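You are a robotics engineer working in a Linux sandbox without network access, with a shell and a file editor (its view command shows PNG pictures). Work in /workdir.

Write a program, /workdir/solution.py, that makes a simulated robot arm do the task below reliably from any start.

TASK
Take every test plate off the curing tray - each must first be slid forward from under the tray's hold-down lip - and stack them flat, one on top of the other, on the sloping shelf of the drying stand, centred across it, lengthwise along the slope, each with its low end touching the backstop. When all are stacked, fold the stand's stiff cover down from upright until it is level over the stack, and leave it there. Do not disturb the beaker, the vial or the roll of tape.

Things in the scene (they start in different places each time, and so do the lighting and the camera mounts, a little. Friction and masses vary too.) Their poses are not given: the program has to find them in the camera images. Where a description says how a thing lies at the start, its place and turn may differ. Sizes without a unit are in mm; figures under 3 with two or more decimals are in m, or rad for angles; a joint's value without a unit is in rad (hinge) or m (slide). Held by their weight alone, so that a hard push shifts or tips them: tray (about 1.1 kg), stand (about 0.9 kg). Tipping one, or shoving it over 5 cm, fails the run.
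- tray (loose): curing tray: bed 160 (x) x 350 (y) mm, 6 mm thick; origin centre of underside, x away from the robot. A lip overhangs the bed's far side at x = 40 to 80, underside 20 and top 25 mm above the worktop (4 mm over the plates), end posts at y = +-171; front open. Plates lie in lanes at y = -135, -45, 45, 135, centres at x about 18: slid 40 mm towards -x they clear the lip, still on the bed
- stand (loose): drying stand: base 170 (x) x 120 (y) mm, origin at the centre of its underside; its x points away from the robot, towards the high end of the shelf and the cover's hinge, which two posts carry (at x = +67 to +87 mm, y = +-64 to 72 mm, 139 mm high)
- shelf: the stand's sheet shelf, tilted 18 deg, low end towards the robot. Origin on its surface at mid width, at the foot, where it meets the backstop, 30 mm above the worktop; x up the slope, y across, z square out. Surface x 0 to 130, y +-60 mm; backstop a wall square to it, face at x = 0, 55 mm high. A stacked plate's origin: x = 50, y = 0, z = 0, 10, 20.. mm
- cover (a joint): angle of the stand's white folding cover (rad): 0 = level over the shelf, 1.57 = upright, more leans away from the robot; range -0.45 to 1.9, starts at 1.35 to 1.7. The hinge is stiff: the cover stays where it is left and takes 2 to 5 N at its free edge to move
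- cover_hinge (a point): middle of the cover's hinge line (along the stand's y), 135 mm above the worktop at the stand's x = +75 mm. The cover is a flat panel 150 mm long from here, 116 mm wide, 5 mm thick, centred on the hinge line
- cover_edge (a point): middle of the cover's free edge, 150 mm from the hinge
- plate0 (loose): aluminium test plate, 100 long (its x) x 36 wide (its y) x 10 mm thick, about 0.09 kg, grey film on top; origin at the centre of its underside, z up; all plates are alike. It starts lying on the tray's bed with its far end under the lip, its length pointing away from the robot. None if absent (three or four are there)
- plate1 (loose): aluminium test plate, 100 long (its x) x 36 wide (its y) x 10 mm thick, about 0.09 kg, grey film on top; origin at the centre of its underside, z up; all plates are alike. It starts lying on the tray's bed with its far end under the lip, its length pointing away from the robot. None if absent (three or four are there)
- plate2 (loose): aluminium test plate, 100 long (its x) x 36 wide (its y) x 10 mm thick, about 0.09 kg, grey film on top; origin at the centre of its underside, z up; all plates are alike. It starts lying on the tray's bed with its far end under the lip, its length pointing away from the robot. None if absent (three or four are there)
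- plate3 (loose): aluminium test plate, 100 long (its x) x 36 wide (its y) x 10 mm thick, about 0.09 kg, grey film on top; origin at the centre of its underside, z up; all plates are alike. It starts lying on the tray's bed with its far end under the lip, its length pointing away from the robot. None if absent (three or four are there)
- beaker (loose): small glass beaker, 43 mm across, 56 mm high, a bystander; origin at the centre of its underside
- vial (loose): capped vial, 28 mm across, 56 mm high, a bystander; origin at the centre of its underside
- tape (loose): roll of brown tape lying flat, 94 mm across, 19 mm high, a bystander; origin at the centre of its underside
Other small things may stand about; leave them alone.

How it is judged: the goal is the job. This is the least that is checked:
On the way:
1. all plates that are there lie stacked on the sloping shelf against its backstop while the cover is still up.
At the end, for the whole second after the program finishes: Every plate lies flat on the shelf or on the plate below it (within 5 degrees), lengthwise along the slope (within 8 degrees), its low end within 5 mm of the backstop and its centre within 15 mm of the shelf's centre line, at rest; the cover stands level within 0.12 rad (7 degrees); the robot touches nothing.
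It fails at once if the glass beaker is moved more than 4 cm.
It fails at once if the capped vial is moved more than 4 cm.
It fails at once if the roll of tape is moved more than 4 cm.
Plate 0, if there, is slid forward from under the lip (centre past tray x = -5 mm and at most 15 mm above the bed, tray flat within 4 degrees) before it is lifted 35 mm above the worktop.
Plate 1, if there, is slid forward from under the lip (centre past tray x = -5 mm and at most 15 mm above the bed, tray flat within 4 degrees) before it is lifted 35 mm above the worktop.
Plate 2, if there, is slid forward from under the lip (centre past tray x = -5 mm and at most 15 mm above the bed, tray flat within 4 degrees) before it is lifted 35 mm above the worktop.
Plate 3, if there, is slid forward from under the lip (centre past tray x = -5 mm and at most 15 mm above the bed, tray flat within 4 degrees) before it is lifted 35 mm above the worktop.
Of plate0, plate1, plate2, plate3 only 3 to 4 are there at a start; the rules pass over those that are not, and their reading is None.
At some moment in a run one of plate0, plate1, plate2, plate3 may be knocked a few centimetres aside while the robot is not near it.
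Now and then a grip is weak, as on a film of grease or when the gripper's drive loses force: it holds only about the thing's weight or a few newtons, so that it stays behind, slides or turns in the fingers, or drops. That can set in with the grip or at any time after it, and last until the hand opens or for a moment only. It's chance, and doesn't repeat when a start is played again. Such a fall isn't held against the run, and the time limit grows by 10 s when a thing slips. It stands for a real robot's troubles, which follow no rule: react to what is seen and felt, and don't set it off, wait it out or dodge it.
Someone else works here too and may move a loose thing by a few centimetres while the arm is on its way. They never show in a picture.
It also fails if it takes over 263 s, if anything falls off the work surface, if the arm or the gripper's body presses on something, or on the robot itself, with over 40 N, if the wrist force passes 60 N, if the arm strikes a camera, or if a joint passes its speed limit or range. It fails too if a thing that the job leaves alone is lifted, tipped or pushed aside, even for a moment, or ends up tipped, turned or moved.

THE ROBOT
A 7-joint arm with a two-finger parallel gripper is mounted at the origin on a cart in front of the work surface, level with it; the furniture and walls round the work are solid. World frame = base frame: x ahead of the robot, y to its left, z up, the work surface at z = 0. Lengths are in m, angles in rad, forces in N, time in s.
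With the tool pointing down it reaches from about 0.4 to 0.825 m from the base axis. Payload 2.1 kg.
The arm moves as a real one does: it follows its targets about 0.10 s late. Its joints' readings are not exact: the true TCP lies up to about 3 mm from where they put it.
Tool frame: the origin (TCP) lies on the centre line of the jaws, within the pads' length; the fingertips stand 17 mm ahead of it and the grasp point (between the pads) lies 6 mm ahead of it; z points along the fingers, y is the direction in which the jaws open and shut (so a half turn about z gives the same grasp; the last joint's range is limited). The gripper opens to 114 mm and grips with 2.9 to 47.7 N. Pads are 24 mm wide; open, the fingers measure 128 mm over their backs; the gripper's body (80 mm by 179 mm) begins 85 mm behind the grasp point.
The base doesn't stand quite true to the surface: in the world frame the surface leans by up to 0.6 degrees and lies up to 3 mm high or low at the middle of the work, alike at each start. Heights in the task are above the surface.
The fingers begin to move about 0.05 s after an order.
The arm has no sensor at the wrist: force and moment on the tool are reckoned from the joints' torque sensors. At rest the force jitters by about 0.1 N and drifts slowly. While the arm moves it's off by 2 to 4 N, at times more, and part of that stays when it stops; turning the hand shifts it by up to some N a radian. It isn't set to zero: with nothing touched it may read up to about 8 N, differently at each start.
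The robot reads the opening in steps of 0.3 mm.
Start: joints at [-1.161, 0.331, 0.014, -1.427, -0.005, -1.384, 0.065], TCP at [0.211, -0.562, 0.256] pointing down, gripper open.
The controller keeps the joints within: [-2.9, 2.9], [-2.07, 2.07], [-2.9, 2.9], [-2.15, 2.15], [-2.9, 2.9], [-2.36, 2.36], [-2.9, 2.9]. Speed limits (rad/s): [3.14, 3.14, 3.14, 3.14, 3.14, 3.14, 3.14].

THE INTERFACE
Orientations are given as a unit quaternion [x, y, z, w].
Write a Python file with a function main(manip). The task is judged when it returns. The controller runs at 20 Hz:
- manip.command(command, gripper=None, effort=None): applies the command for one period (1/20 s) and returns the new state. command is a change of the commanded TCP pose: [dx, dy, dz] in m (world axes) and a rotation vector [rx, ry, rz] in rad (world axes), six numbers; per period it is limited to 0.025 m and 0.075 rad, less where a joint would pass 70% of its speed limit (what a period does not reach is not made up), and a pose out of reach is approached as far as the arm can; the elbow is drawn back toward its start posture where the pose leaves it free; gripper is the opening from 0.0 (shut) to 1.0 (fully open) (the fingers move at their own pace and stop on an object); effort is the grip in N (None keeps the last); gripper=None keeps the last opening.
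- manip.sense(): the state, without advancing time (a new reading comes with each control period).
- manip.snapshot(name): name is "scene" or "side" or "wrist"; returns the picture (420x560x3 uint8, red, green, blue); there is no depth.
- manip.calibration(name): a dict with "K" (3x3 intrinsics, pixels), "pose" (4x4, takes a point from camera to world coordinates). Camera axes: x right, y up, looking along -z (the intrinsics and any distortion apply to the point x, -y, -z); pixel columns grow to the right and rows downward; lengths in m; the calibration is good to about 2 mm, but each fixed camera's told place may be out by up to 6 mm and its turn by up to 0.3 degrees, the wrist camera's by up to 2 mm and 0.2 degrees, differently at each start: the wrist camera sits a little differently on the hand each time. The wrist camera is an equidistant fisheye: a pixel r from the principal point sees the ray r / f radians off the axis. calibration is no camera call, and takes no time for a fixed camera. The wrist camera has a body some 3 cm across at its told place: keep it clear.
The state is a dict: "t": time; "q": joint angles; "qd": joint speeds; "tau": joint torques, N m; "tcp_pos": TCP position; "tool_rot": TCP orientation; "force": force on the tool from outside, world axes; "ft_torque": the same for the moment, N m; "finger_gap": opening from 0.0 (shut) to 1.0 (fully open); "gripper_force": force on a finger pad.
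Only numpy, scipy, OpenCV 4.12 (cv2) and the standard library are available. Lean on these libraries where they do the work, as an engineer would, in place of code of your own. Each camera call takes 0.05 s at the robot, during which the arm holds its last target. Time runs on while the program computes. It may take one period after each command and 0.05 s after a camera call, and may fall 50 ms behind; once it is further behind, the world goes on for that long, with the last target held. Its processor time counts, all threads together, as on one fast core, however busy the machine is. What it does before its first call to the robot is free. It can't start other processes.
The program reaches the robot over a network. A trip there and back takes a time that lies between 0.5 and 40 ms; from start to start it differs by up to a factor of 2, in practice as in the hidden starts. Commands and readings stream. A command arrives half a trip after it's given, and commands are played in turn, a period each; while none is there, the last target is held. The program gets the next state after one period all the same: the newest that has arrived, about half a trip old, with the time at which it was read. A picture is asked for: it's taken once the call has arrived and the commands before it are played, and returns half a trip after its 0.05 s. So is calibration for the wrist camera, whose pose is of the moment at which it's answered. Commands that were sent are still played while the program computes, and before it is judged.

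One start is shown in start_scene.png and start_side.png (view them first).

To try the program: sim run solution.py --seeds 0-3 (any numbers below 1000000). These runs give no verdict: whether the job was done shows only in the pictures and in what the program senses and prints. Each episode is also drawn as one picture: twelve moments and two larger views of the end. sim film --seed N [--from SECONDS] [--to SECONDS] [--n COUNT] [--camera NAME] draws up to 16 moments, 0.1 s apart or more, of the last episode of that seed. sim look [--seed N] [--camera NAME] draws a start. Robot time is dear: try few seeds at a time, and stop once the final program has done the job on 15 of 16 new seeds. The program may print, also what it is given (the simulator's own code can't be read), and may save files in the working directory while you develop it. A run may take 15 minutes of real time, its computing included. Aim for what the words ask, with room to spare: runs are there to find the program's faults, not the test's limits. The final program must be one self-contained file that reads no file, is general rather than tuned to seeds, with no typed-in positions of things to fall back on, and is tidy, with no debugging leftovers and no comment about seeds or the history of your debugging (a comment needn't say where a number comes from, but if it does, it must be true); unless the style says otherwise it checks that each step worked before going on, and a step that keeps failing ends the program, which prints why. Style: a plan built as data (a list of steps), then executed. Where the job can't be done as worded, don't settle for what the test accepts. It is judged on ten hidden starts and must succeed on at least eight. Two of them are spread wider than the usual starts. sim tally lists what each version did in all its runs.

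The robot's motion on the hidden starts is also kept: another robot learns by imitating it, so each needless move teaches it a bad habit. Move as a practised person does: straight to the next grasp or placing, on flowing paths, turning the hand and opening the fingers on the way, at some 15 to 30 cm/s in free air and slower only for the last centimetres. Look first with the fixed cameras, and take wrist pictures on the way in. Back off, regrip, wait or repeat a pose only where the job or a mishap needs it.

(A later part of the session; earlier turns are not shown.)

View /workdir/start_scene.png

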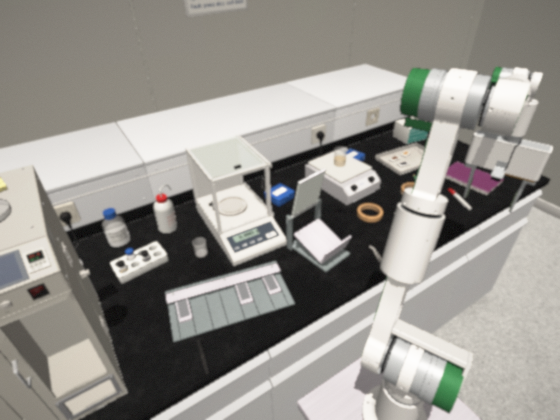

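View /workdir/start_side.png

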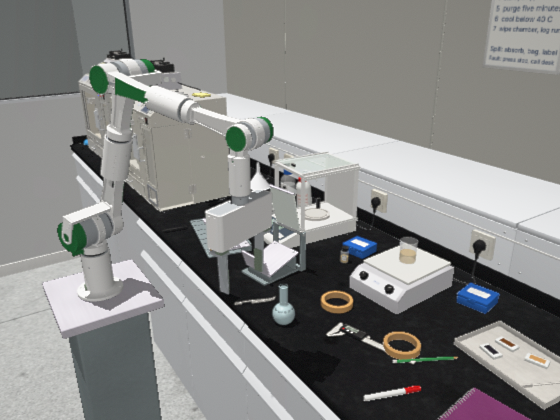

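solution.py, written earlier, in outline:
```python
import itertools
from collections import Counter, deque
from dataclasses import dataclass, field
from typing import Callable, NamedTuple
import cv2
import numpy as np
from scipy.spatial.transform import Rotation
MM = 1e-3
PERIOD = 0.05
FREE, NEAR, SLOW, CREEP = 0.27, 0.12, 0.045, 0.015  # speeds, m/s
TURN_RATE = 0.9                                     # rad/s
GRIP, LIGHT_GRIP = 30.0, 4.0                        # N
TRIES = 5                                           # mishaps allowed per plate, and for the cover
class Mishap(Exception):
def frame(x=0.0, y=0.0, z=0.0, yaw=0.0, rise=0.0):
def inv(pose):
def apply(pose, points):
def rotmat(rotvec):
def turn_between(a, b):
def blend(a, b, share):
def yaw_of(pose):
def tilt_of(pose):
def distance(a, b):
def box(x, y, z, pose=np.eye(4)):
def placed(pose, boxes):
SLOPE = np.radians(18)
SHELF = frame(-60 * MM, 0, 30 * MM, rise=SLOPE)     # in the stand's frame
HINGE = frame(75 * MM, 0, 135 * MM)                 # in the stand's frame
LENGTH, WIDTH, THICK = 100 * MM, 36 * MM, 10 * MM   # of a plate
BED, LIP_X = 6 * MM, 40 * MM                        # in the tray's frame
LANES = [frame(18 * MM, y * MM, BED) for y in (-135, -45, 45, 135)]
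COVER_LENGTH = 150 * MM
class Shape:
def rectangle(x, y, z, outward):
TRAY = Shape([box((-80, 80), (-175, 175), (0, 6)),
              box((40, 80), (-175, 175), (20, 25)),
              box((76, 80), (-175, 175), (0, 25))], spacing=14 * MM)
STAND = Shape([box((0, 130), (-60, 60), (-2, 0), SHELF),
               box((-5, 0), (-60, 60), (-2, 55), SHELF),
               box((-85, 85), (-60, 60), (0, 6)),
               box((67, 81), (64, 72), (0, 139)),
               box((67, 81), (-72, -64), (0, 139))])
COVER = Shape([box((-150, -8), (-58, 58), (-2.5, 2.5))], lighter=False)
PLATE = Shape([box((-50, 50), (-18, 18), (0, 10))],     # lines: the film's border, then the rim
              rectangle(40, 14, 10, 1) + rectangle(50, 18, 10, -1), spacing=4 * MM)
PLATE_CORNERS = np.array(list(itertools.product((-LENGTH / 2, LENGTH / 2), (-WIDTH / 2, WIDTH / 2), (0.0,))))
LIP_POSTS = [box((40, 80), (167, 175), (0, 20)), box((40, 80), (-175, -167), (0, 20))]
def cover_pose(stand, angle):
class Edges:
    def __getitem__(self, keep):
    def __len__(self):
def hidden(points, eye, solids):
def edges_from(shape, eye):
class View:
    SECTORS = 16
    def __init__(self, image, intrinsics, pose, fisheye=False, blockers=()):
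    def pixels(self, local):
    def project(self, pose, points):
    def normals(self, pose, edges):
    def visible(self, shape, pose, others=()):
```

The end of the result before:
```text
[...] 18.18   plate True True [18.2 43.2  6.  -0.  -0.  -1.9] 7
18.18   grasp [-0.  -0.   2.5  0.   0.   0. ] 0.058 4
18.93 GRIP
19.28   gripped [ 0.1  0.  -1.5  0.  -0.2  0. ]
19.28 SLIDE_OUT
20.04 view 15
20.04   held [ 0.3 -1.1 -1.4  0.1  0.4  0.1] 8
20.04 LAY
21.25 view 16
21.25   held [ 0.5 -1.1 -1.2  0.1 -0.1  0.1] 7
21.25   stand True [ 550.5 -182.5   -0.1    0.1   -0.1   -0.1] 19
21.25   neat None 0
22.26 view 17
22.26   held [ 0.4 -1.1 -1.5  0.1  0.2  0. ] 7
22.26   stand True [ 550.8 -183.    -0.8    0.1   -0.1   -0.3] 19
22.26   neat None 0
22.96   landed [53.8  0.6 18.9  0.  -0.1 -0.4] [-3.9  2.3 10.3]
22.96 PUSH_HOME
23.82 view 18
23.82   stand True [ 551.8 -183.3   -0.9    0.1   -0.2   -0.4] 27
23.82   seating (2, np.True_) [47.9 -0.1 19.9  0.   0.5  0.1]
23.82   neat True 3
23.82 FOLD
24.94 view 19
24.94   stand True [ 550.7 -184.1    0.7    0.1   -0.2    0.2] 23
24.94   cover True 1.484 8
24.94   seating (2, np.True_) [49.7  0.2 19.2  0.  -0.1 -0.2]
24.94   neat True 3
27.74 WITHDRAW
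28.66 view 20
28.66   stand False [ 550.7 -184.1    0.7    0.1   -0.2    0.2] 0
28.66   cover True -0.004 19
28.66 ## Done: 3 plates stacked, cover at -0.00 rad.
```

View /workdir/pics/film_16_0.png

```bash
cd /workdir; cat > rv.py <<'E'
import sys,pickle,cv2,numpy as np
from solution import *
np.set_printoptions(precision=1,suppress=True,linewidth=200)
def show(T): return np.r_[T[:3,3]*1000,np.degrees(Rotation.from_matrix(T[:3,:3]).as_euler('xyz'))]
def load(k): return pickle.load(open('d/%s.pkl'%k,'rb'))
def world(R,i):
    w=World.__new__(World);w.__dict__.update(pickle.loads(R['views'][i]['w']));return w
if __name__=='__main__':
    R=load(sys.argv[1])
    if sys.argv[2]=='t':
        for s,g,p in R['ticks']:
            if float(sys.argv[3])<=s['t']<=float(sys.argv[4]): print('%.2f'%s['t'],show(g),(p[:3,3]-g[:3,3])*1e3,s['force'],round(s['finger_gap']*114,1),round(s['gripper_force'],1),s['q'][[0,3]].round(2).tolist())
    else:
        im=[]
        for i in sys.argv[2:]:
            x=R['views'][int(i)]['a'][0].copy();cv2.putText(x,i,(5,410),0,.8,(255,0,0),2);im.append(x)
        while len(im)%3:im.append(im[0]*0)
        cv2.imwrite('t.png',np.vstack([np.hstack(im[i:i+3]) for i in range(0,len(im),3)])[:,:,::-1])
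E
python3 rv.py r1410 4 5 6 8 10 12 16 18 20; python3 rv.py r1410 t 14.4 16.2;python3 rv.py r1410 t 7.2 8.8
```

View /workdir/t.png

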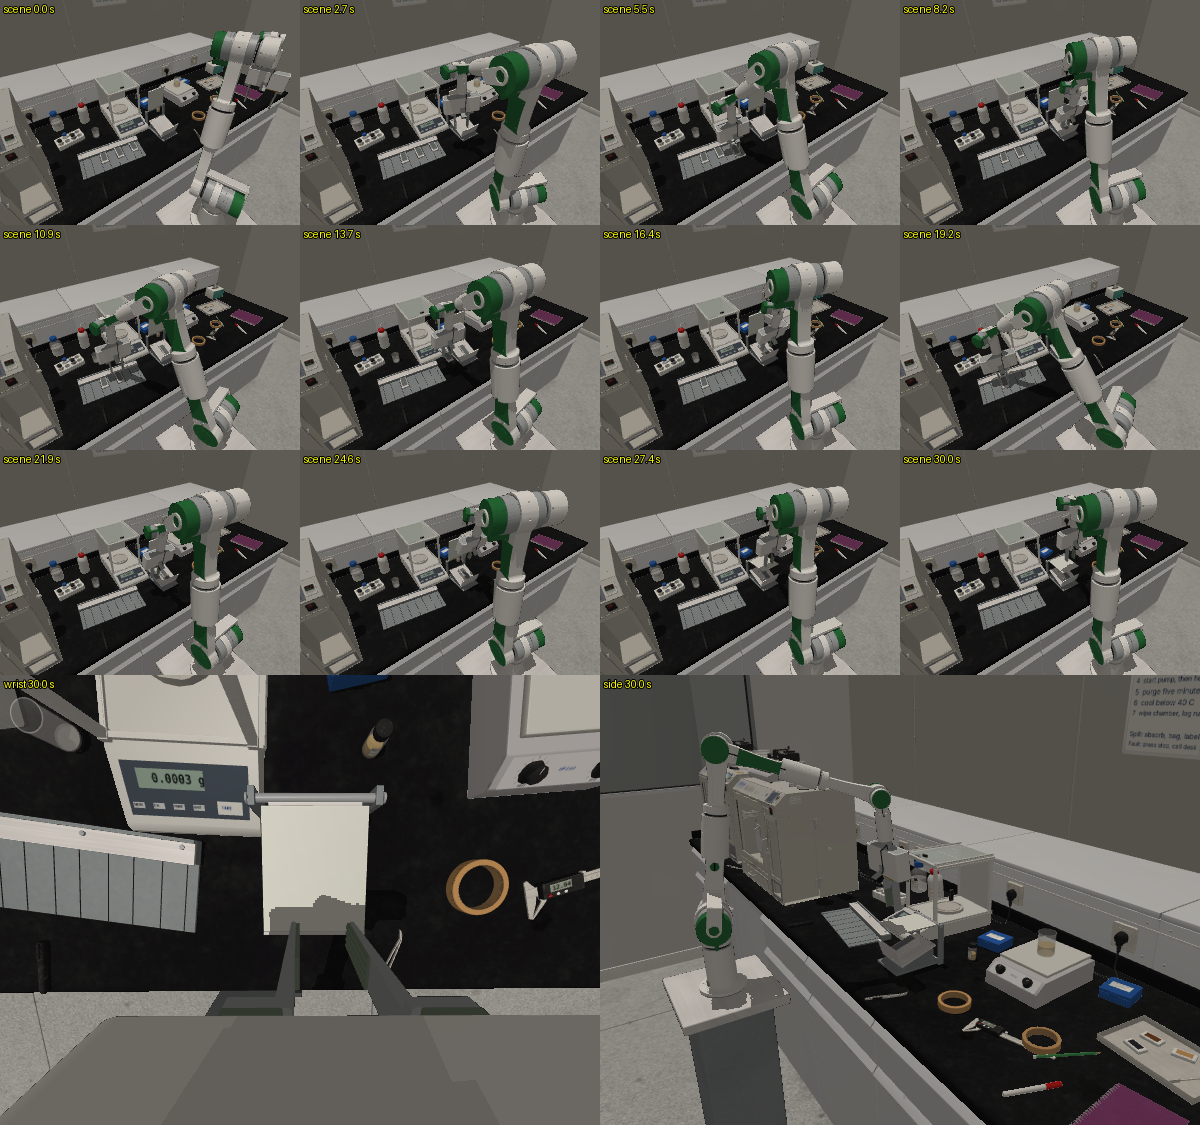

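```text
14.46 [ 523.7 -181.7  105.5    0.1  -17.9   -0.3] [-6.8 -0.8  3.8] [-8.5 -2.2 -7.2] 35.9 16.2 [-0.17, -1.95]
14.51 [ 525.2 -183.3  100.7    0.   -18.1   -0.3] [-5.6 -0.6  7.5] [-8.5 -2.6 -4.7] 35.9 16.2 [-0.18, -1.95]
14.56 [ 526.8 -183.6   95.1    0.   -18.2   -0.4] [-3.2  0.1 10.3] [-10.   -2.9  -7.6] 35.9 16.2 [-0.18, -1.95]
14.61 [ 528.3 -183.6   89.3    0.   -18.3   -0.4] [ 0.   0.8 12.3] [-6.5 -3.3 -5.4] 35.9 16.2 [-0.18, -1.96]
14.66 [ 529.9 -183.6   83.5    0.   -18.3   -0.4] [ 1.   2.2 12.4] [-6.7 -0.7 -6.7] 35.9 16.2 [-0.19, -1.96]
14.71 [ 531.5 -183.6   77.7    0.   -18.3   -0.4] [ 0.7  2.4 11.6] [-9.1 -1.7 -5.7] 35.9 16.2 [-0.19, -1.96]
14.76 [ 532.9 -183.6   72.1    0.   -18.3   -0.4] [-0.   2.1 10.5] [-7.1 -2.2 -6.9] 35.9 16.2 [-0.19, -1.97]
14.81 [ 534.3 -183.6   67.1    0.   -18.3   -0.4] [-0.5  1.8  9.1] [-7.3 -1.9 -3.6] 35.9 16.2 [-0.19, -1.97]
14.86 [ 535.3 -183.6   63.2    0.   -18.3   -0.5] [-0.8  1.4  7. ] [-7.8 -2.3 -5.3] 35.9 16.2 [-0.2, -1.97]
14.91 [ 535.9 -183.6   60.6    0.   -18.3   -0.5] [-0.9  1.   4.5] [-7.3 -2.9 -6.7] 35.9 16.2 [-0.2, -1.97]
14.96 [ 536.3 -183.6   59.1    0.   -18.3   -0.5] [-0.7  0.6  2. ] [-7.9 -0.7 -6. ] 35.9 16.2 [-0.2, -1.98]
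15.01 [ 536.4 -183.6   58.1    0.   -18.3   -0.5] [-0.5  0.4  0.2] [-8.1 -1.1 -5.8] 35.9 16.2 [-0.2, -1.98]
15.06 [ 536.6 -183.6   57.4    0.   -18.3   -0.5] [-0.3  0.1 -0.7] [-8.4 -2.2 -5.2] 35.9 16.2 [-0.2, -1.98]
15.11 [ 536.7 -183.6   56.7    0.   -18.3   -0.5] [-0.1 -0.1 -1. ] [-8.7 -2.2 -4.5] 35.9 16.2 [-0.21, -1.98]
15.16 [ 536.8 -183.6   55.9    0.   -18.3   -0.5] [-0.  -0.3 -0.9] [-9.8 -2.6 -4. ] 35.9 16.2 [-0.21, -1.98]
15.21 [ 536.9 -183.6   55.2    0.   -18.3   -0.5] [ 0.2 -0.3 -0.6] [-10.   -2.3  -1.7] 35.9 16.2 [-0.21, -1.98]
15.26 [ 537.1 -183.9   54.7    0.1  -18.3   -0.6] [ 0.4 -0.1 -0.5] [-9.5 -2.1 -2.4] 35.9 16.2 [-0.21, -1.98]
15.31 [ 536.7 -183.9   54.6    0.1  -18.3   -0.6] [ 1.  -0.2 -0.9] [-8.5 -2.7 -2.7] 35.9 16.2 [-0.21, -1.98]
15.36 [ 536.  -183.9   54.3    0.1  -18.3   -0.6] [ 1.7 -0.4 -1.2] [-8.6 -2.4 -3.2] 35.9 16.2 [-0.21, -1.98]
15.41 [ 535.3 -183.9   54.1    0.1  -18.3   -0.6] [ 2.  -0.6 -1.3] [-8.8 -2.5 -3.5] 35.9 16.2 [-0.21, -1.98]
15.46 [ 534.6 -183.9   53.9    0.1  -18.3   -0.6] [ 2.  -0.8 -1.6] [-8.5 -2.1 -3.4] 35.9 16.2 [-0.21, -1.98]
15.51 [ 533.9 -183.9   53.6    0.1  -18.3   -0.6] [ 1.7 -0.8 -2.2] [-8.6 -2.4 -2.6] 35.9 16.8 [-0.21, -1.98]
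15.56 [ 533.4 -183.9   53.5    0.1  -18.3   -0.6] [ 1.4 -0.8 -2.5] [-8.9 -3.   0.2] 36.2 17.1 [-0.21, -1.99]
15.61 [ 533.4 -183.9   53.5    0.1  -18.3   -0.6] [ 1.1 -0.8 -2.6] [-8.  -2.2  0.7] 36.2 16.3 [-0.21, -1.99]
15.66 [ 533.4 -183.9   53.5    0.1  -18.3   -0.6] [ 0.7 -0.8 -2.7] [-6.9 -1.7  0.1] 36.2 16.2 [-0.21, -1.99]
15.71 [ 533.4 -183.9   53.5    0.1  -18.3   -0.6] [ 0.7 -0.8 -2.7] [-6.5 -1.5  0.3] 36.2 16.2 [-0.21, -1.99]
15.76 [ 533.4 -183.9   53.5    0.1  -18.3   -0.6] [ 0.7 -0.8 -2.7] [-6.5 -1.6  0.3] 36.2 16.2 [-0.21, -1.99]
15.81 [ 533.4 -183.9   53.5    0.1  -18.3   -0.6] [ 0.6 -1.6 -2.8] [-6.8 -3.  -2. ] 38.2 2.1 [-0.21, -1.99]
15.86 [ 533.4 -183.9   53.5    0.1  -18.3   -0.6] [ 0.4 -3.6 -2.7] [-7.8 -1.9 -2.7] 43.4 1.1 [-0.21, -1.99]
15.91 [ 533.4 -183.9   53.5    0.1  -18.3   -0.6] [-0.5 -4.6 -2.9] [-6.9 -1.  -5.1] 49.7 0.0 [-0.21, -1.99]
15.96 [ 533.4 -183.9   53.5    0.1  -18.3   -0.6] [-1.4 -1.9 -4.1] [-6.7 -0.4 -5.7] 54.8 0.0 [-0.21, -1.99]
16.07 [ 533.3 -183.9   53.8    0.1  -18.3   -0.6] [-0.5  0.9 -4.6] [-7.5 -2.2 -5.7] 57.7 0.0 [-0.21, -1.99]
16.12 [ 532.8 -183.9   55.2    0.1  -18.3   -0.6] [-0.1  0.2 -5.6] [-7.3 -1.8 -5.9] 58.0 0.0 [-0.21, -1.99]
16.17 [ 531.8 -183.9   58.4    0.1  -18.3   -0.6] [ 0.3 -0.  -8. ] [-7.  -1.5 -7.1] 58.0 0.0 [-0.21, -1.99]
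7.20 [ 520.2 -181.2  100.2   -0.   -17.3    0.1] [-6.2 -0.8  5. ] [-8.3 -2.2 -7.3] 35.9 30.0 [-0.26, -1.98]
7.25 [ 521.7 -182.7   94.9   -0.   -17.5    0.2] [-4.4  1.5  8.8] [-7.  -1.9 -7.8] 35.9 30.0 [-0.27, -1.98]
7.30 [ 523.3 -183.2   89.1   -0.   -17.5    0.2] [-2.2  2.4 11. ] [-7.9 -3.8 -6.4] 35.9 30.0 [-0.27, -1.98]
7.35 [ 524.9 -183.4   83.3   -0.1  -17.5    0.2] [ 0.1  3.  12.3] [-8.1 -2.5 -5.1] 35.9 30.0 [-0.27, -1.98]
7.40 [ 526.4 -183.4   77.4   -0.1  -17.6    0.1] [ 1.4  3.2 12.6] [-7.1 -2.6 -5. ] 35.9 30.0 [-0.28, -1.98]
7.45 [ 528.  -183.5   71.6   -0.1  -17.6    0.1] [ 0.9  2.7 11.9] [-6.5 -3.6 -7.1] 35.9 30.0 [-0.28, -1.98]
7.50 [ 529.6 -183.5   65.8   -0.1  -17.6    0.1] [ 0.1  2.3 11.1] [-6.4 -0.4 -4.1] 35.9 30.0 [-0.28, -1.98]
7.55 [ 531.1 -183.5   60.1   -0.1  -17.6    0.1] [-0.6  1.9 10.2] [-7.3 -0.2 -5.5] 35.9 30.0 [-0.28, -1.99]
7.60 [ 532.5 -183.6   55.    -0.1  -17.6    0.1] [-1.2  1.4  9. ] [-5.9 -1.5 -6.2] 35.9 30.0 [-0.28, -1.99]
7.65 [ 533.6 -183.6   50.8   -0.1  -17.6    0.1] [-1.4  1.   7.2] [-6.7 -2.  -5.6] 35.9 30.0 [-0.28, -1.99]
7.70 [ 534.3 -183.6   47.9   -0.1  -17.6    0.1] [-1.4  0.7  4.9] [-7.  -1.1 -6.5] 35.9 30.0 [-0.29, -1.99]
7.75 [ 534.8 -183.6   46.1   -0.1  -17.6    0.1] [-1.2  0.5  2.5] [-6.7 -1.4 -6.3] 35.9 30.0 [-0.29, -2.0]
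7.80 [ 535.  -183.6   45.    -0.1  -17.6    0.1] [-0.9  0.2  0.6] [-7.1 -1.  -5.9] 35.9 30.0 [-0.29, -2.0]
7.85 [ 535.1 -183.6   44.2   -0.1  -17.6    0.1] [-0.6  0.1 -0.5] [-6.6 -1.8 -5. ] 35.9 30.0 [-0.29, -2.0]
7.90 [ 535.2 -183.6   43.5   -0.1  -17.6    0.1] [-0.4 -0.2 -0.1] [-10.4  -0.    4.2] 35.9 30.0 [-0.29, -2.0]
7.95 [ 534.8 -183.8   43.4    0.   -17.5   -0.1] [ 0. -0. -0.] [-12.8   0.9   8.5] 35.9 30.0 [-0.29, -2.0]
8.00 [ 534.5 -183.8   43.2    0.   -17.5   -0.1] [ 0.8 -0.2  0.1] [-12.1   0.3   8.4] 35.9 30.0 [-0.29, -2.0]
8.05 [ 533.8 -183.8   43.     0.   -17.5   -0.1] [ 1.6 -0.2  0.3] [-11.8   0.6   8.1] 35.9 30.0 [-0.29, -2.0]
8.10 [ 533.1 -183.8   42.8    0.   -17.5   -0.1] [ 2.3 -0.2  0.5] [-11.9   1.    8.4] 35.9 30.0 [-0.29, -2.0]
8.15 [ 532.3 -183.8   42.6    0.   -17.5   -0.1] [ 3.  -0.3  0.7] [-12.6   1.3  11. ] 35.9 30.0 [-0.29, -2.0]
8.20 [ 531.7 -183.8   42.4    0.   -17.5   -0.1] [ 3.6 -0.3  0.9] [-12.7   1.5  12.7] 35.9 30.0 [-0.29, -2.0]
8.25 [ 531.5 -183.8   42.3    0.   -17.5   -0.1] [ 3.9 -0.3  1. ] [-12.4   1.2  12.7] 35.9 30.0 [-0.29, -2.0]
8.30 [ 531.5 -183.8   42.3    0.   -17.5   -0.1] [ 3.8 -0.4  1. ] [-11.8   1.1  12.4] 35.9 30.0 [-0.29, -2.0]
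8.35 [ 531.5 -183.8   42.3    0.   -17.5   -0.1] [ 3.8 -0.4  1. ] [-11.9   0.8  12.8] 35.9 30.0 [-0.29, -2.0]
8.40 [ 531.5 -183.8   42.3    0.   -17.5   -0.1] [ 3.8 -0.4  1. ] [-12.    0.8  12.6] 35.9 30.0 [-0.29, -2.0]
8.45 [ 531.5 -183.8   42.3    0.   -17.5   -0.1] [ 3.9 -1.1  0. ] [-10.6  -1.4  13. ] 38.2 10.6 [-0.29, -2.0]
8.50 [ 531.5 -183.8   42.3    0.   -17.5   -0.1] [ 2.2 -2.3 -0.6] [-9.2 -1.4  9.8] 43.4 9.4 [-0.29, -2.0]
8.55 [ 531.5 -183.8   42.3    0.   -17.5   -0.1] [ 0.8 -4.  -0.8] [-9.8 -0.1  0.1] 49.4 3.6 [-0.29, -2.0]
8.60 [ 531.5 -183.8   42.3    0.   -17.5   -0.1] [-0.1 -5.4 -1.1] [-7.8 -3.3 -0.9] 54.8 3.7 [-0.29, -2.01]
8.72 [ 531.4 -183.8   42.6    0.   -17.5   -0.1] [-0.5 -6.3 -1.4] [-7.5 -2.9 -3. ] 57.7 1.4 [-0.29, -2.01]
8.77 [ 530.9 -183.8   44.     0.   -17.5   -0.1] [-0.1 -6.3 -2.8] [-7.4 -2.8 -2.7] 58.0 1.7 [-0.29, -2.01]
```

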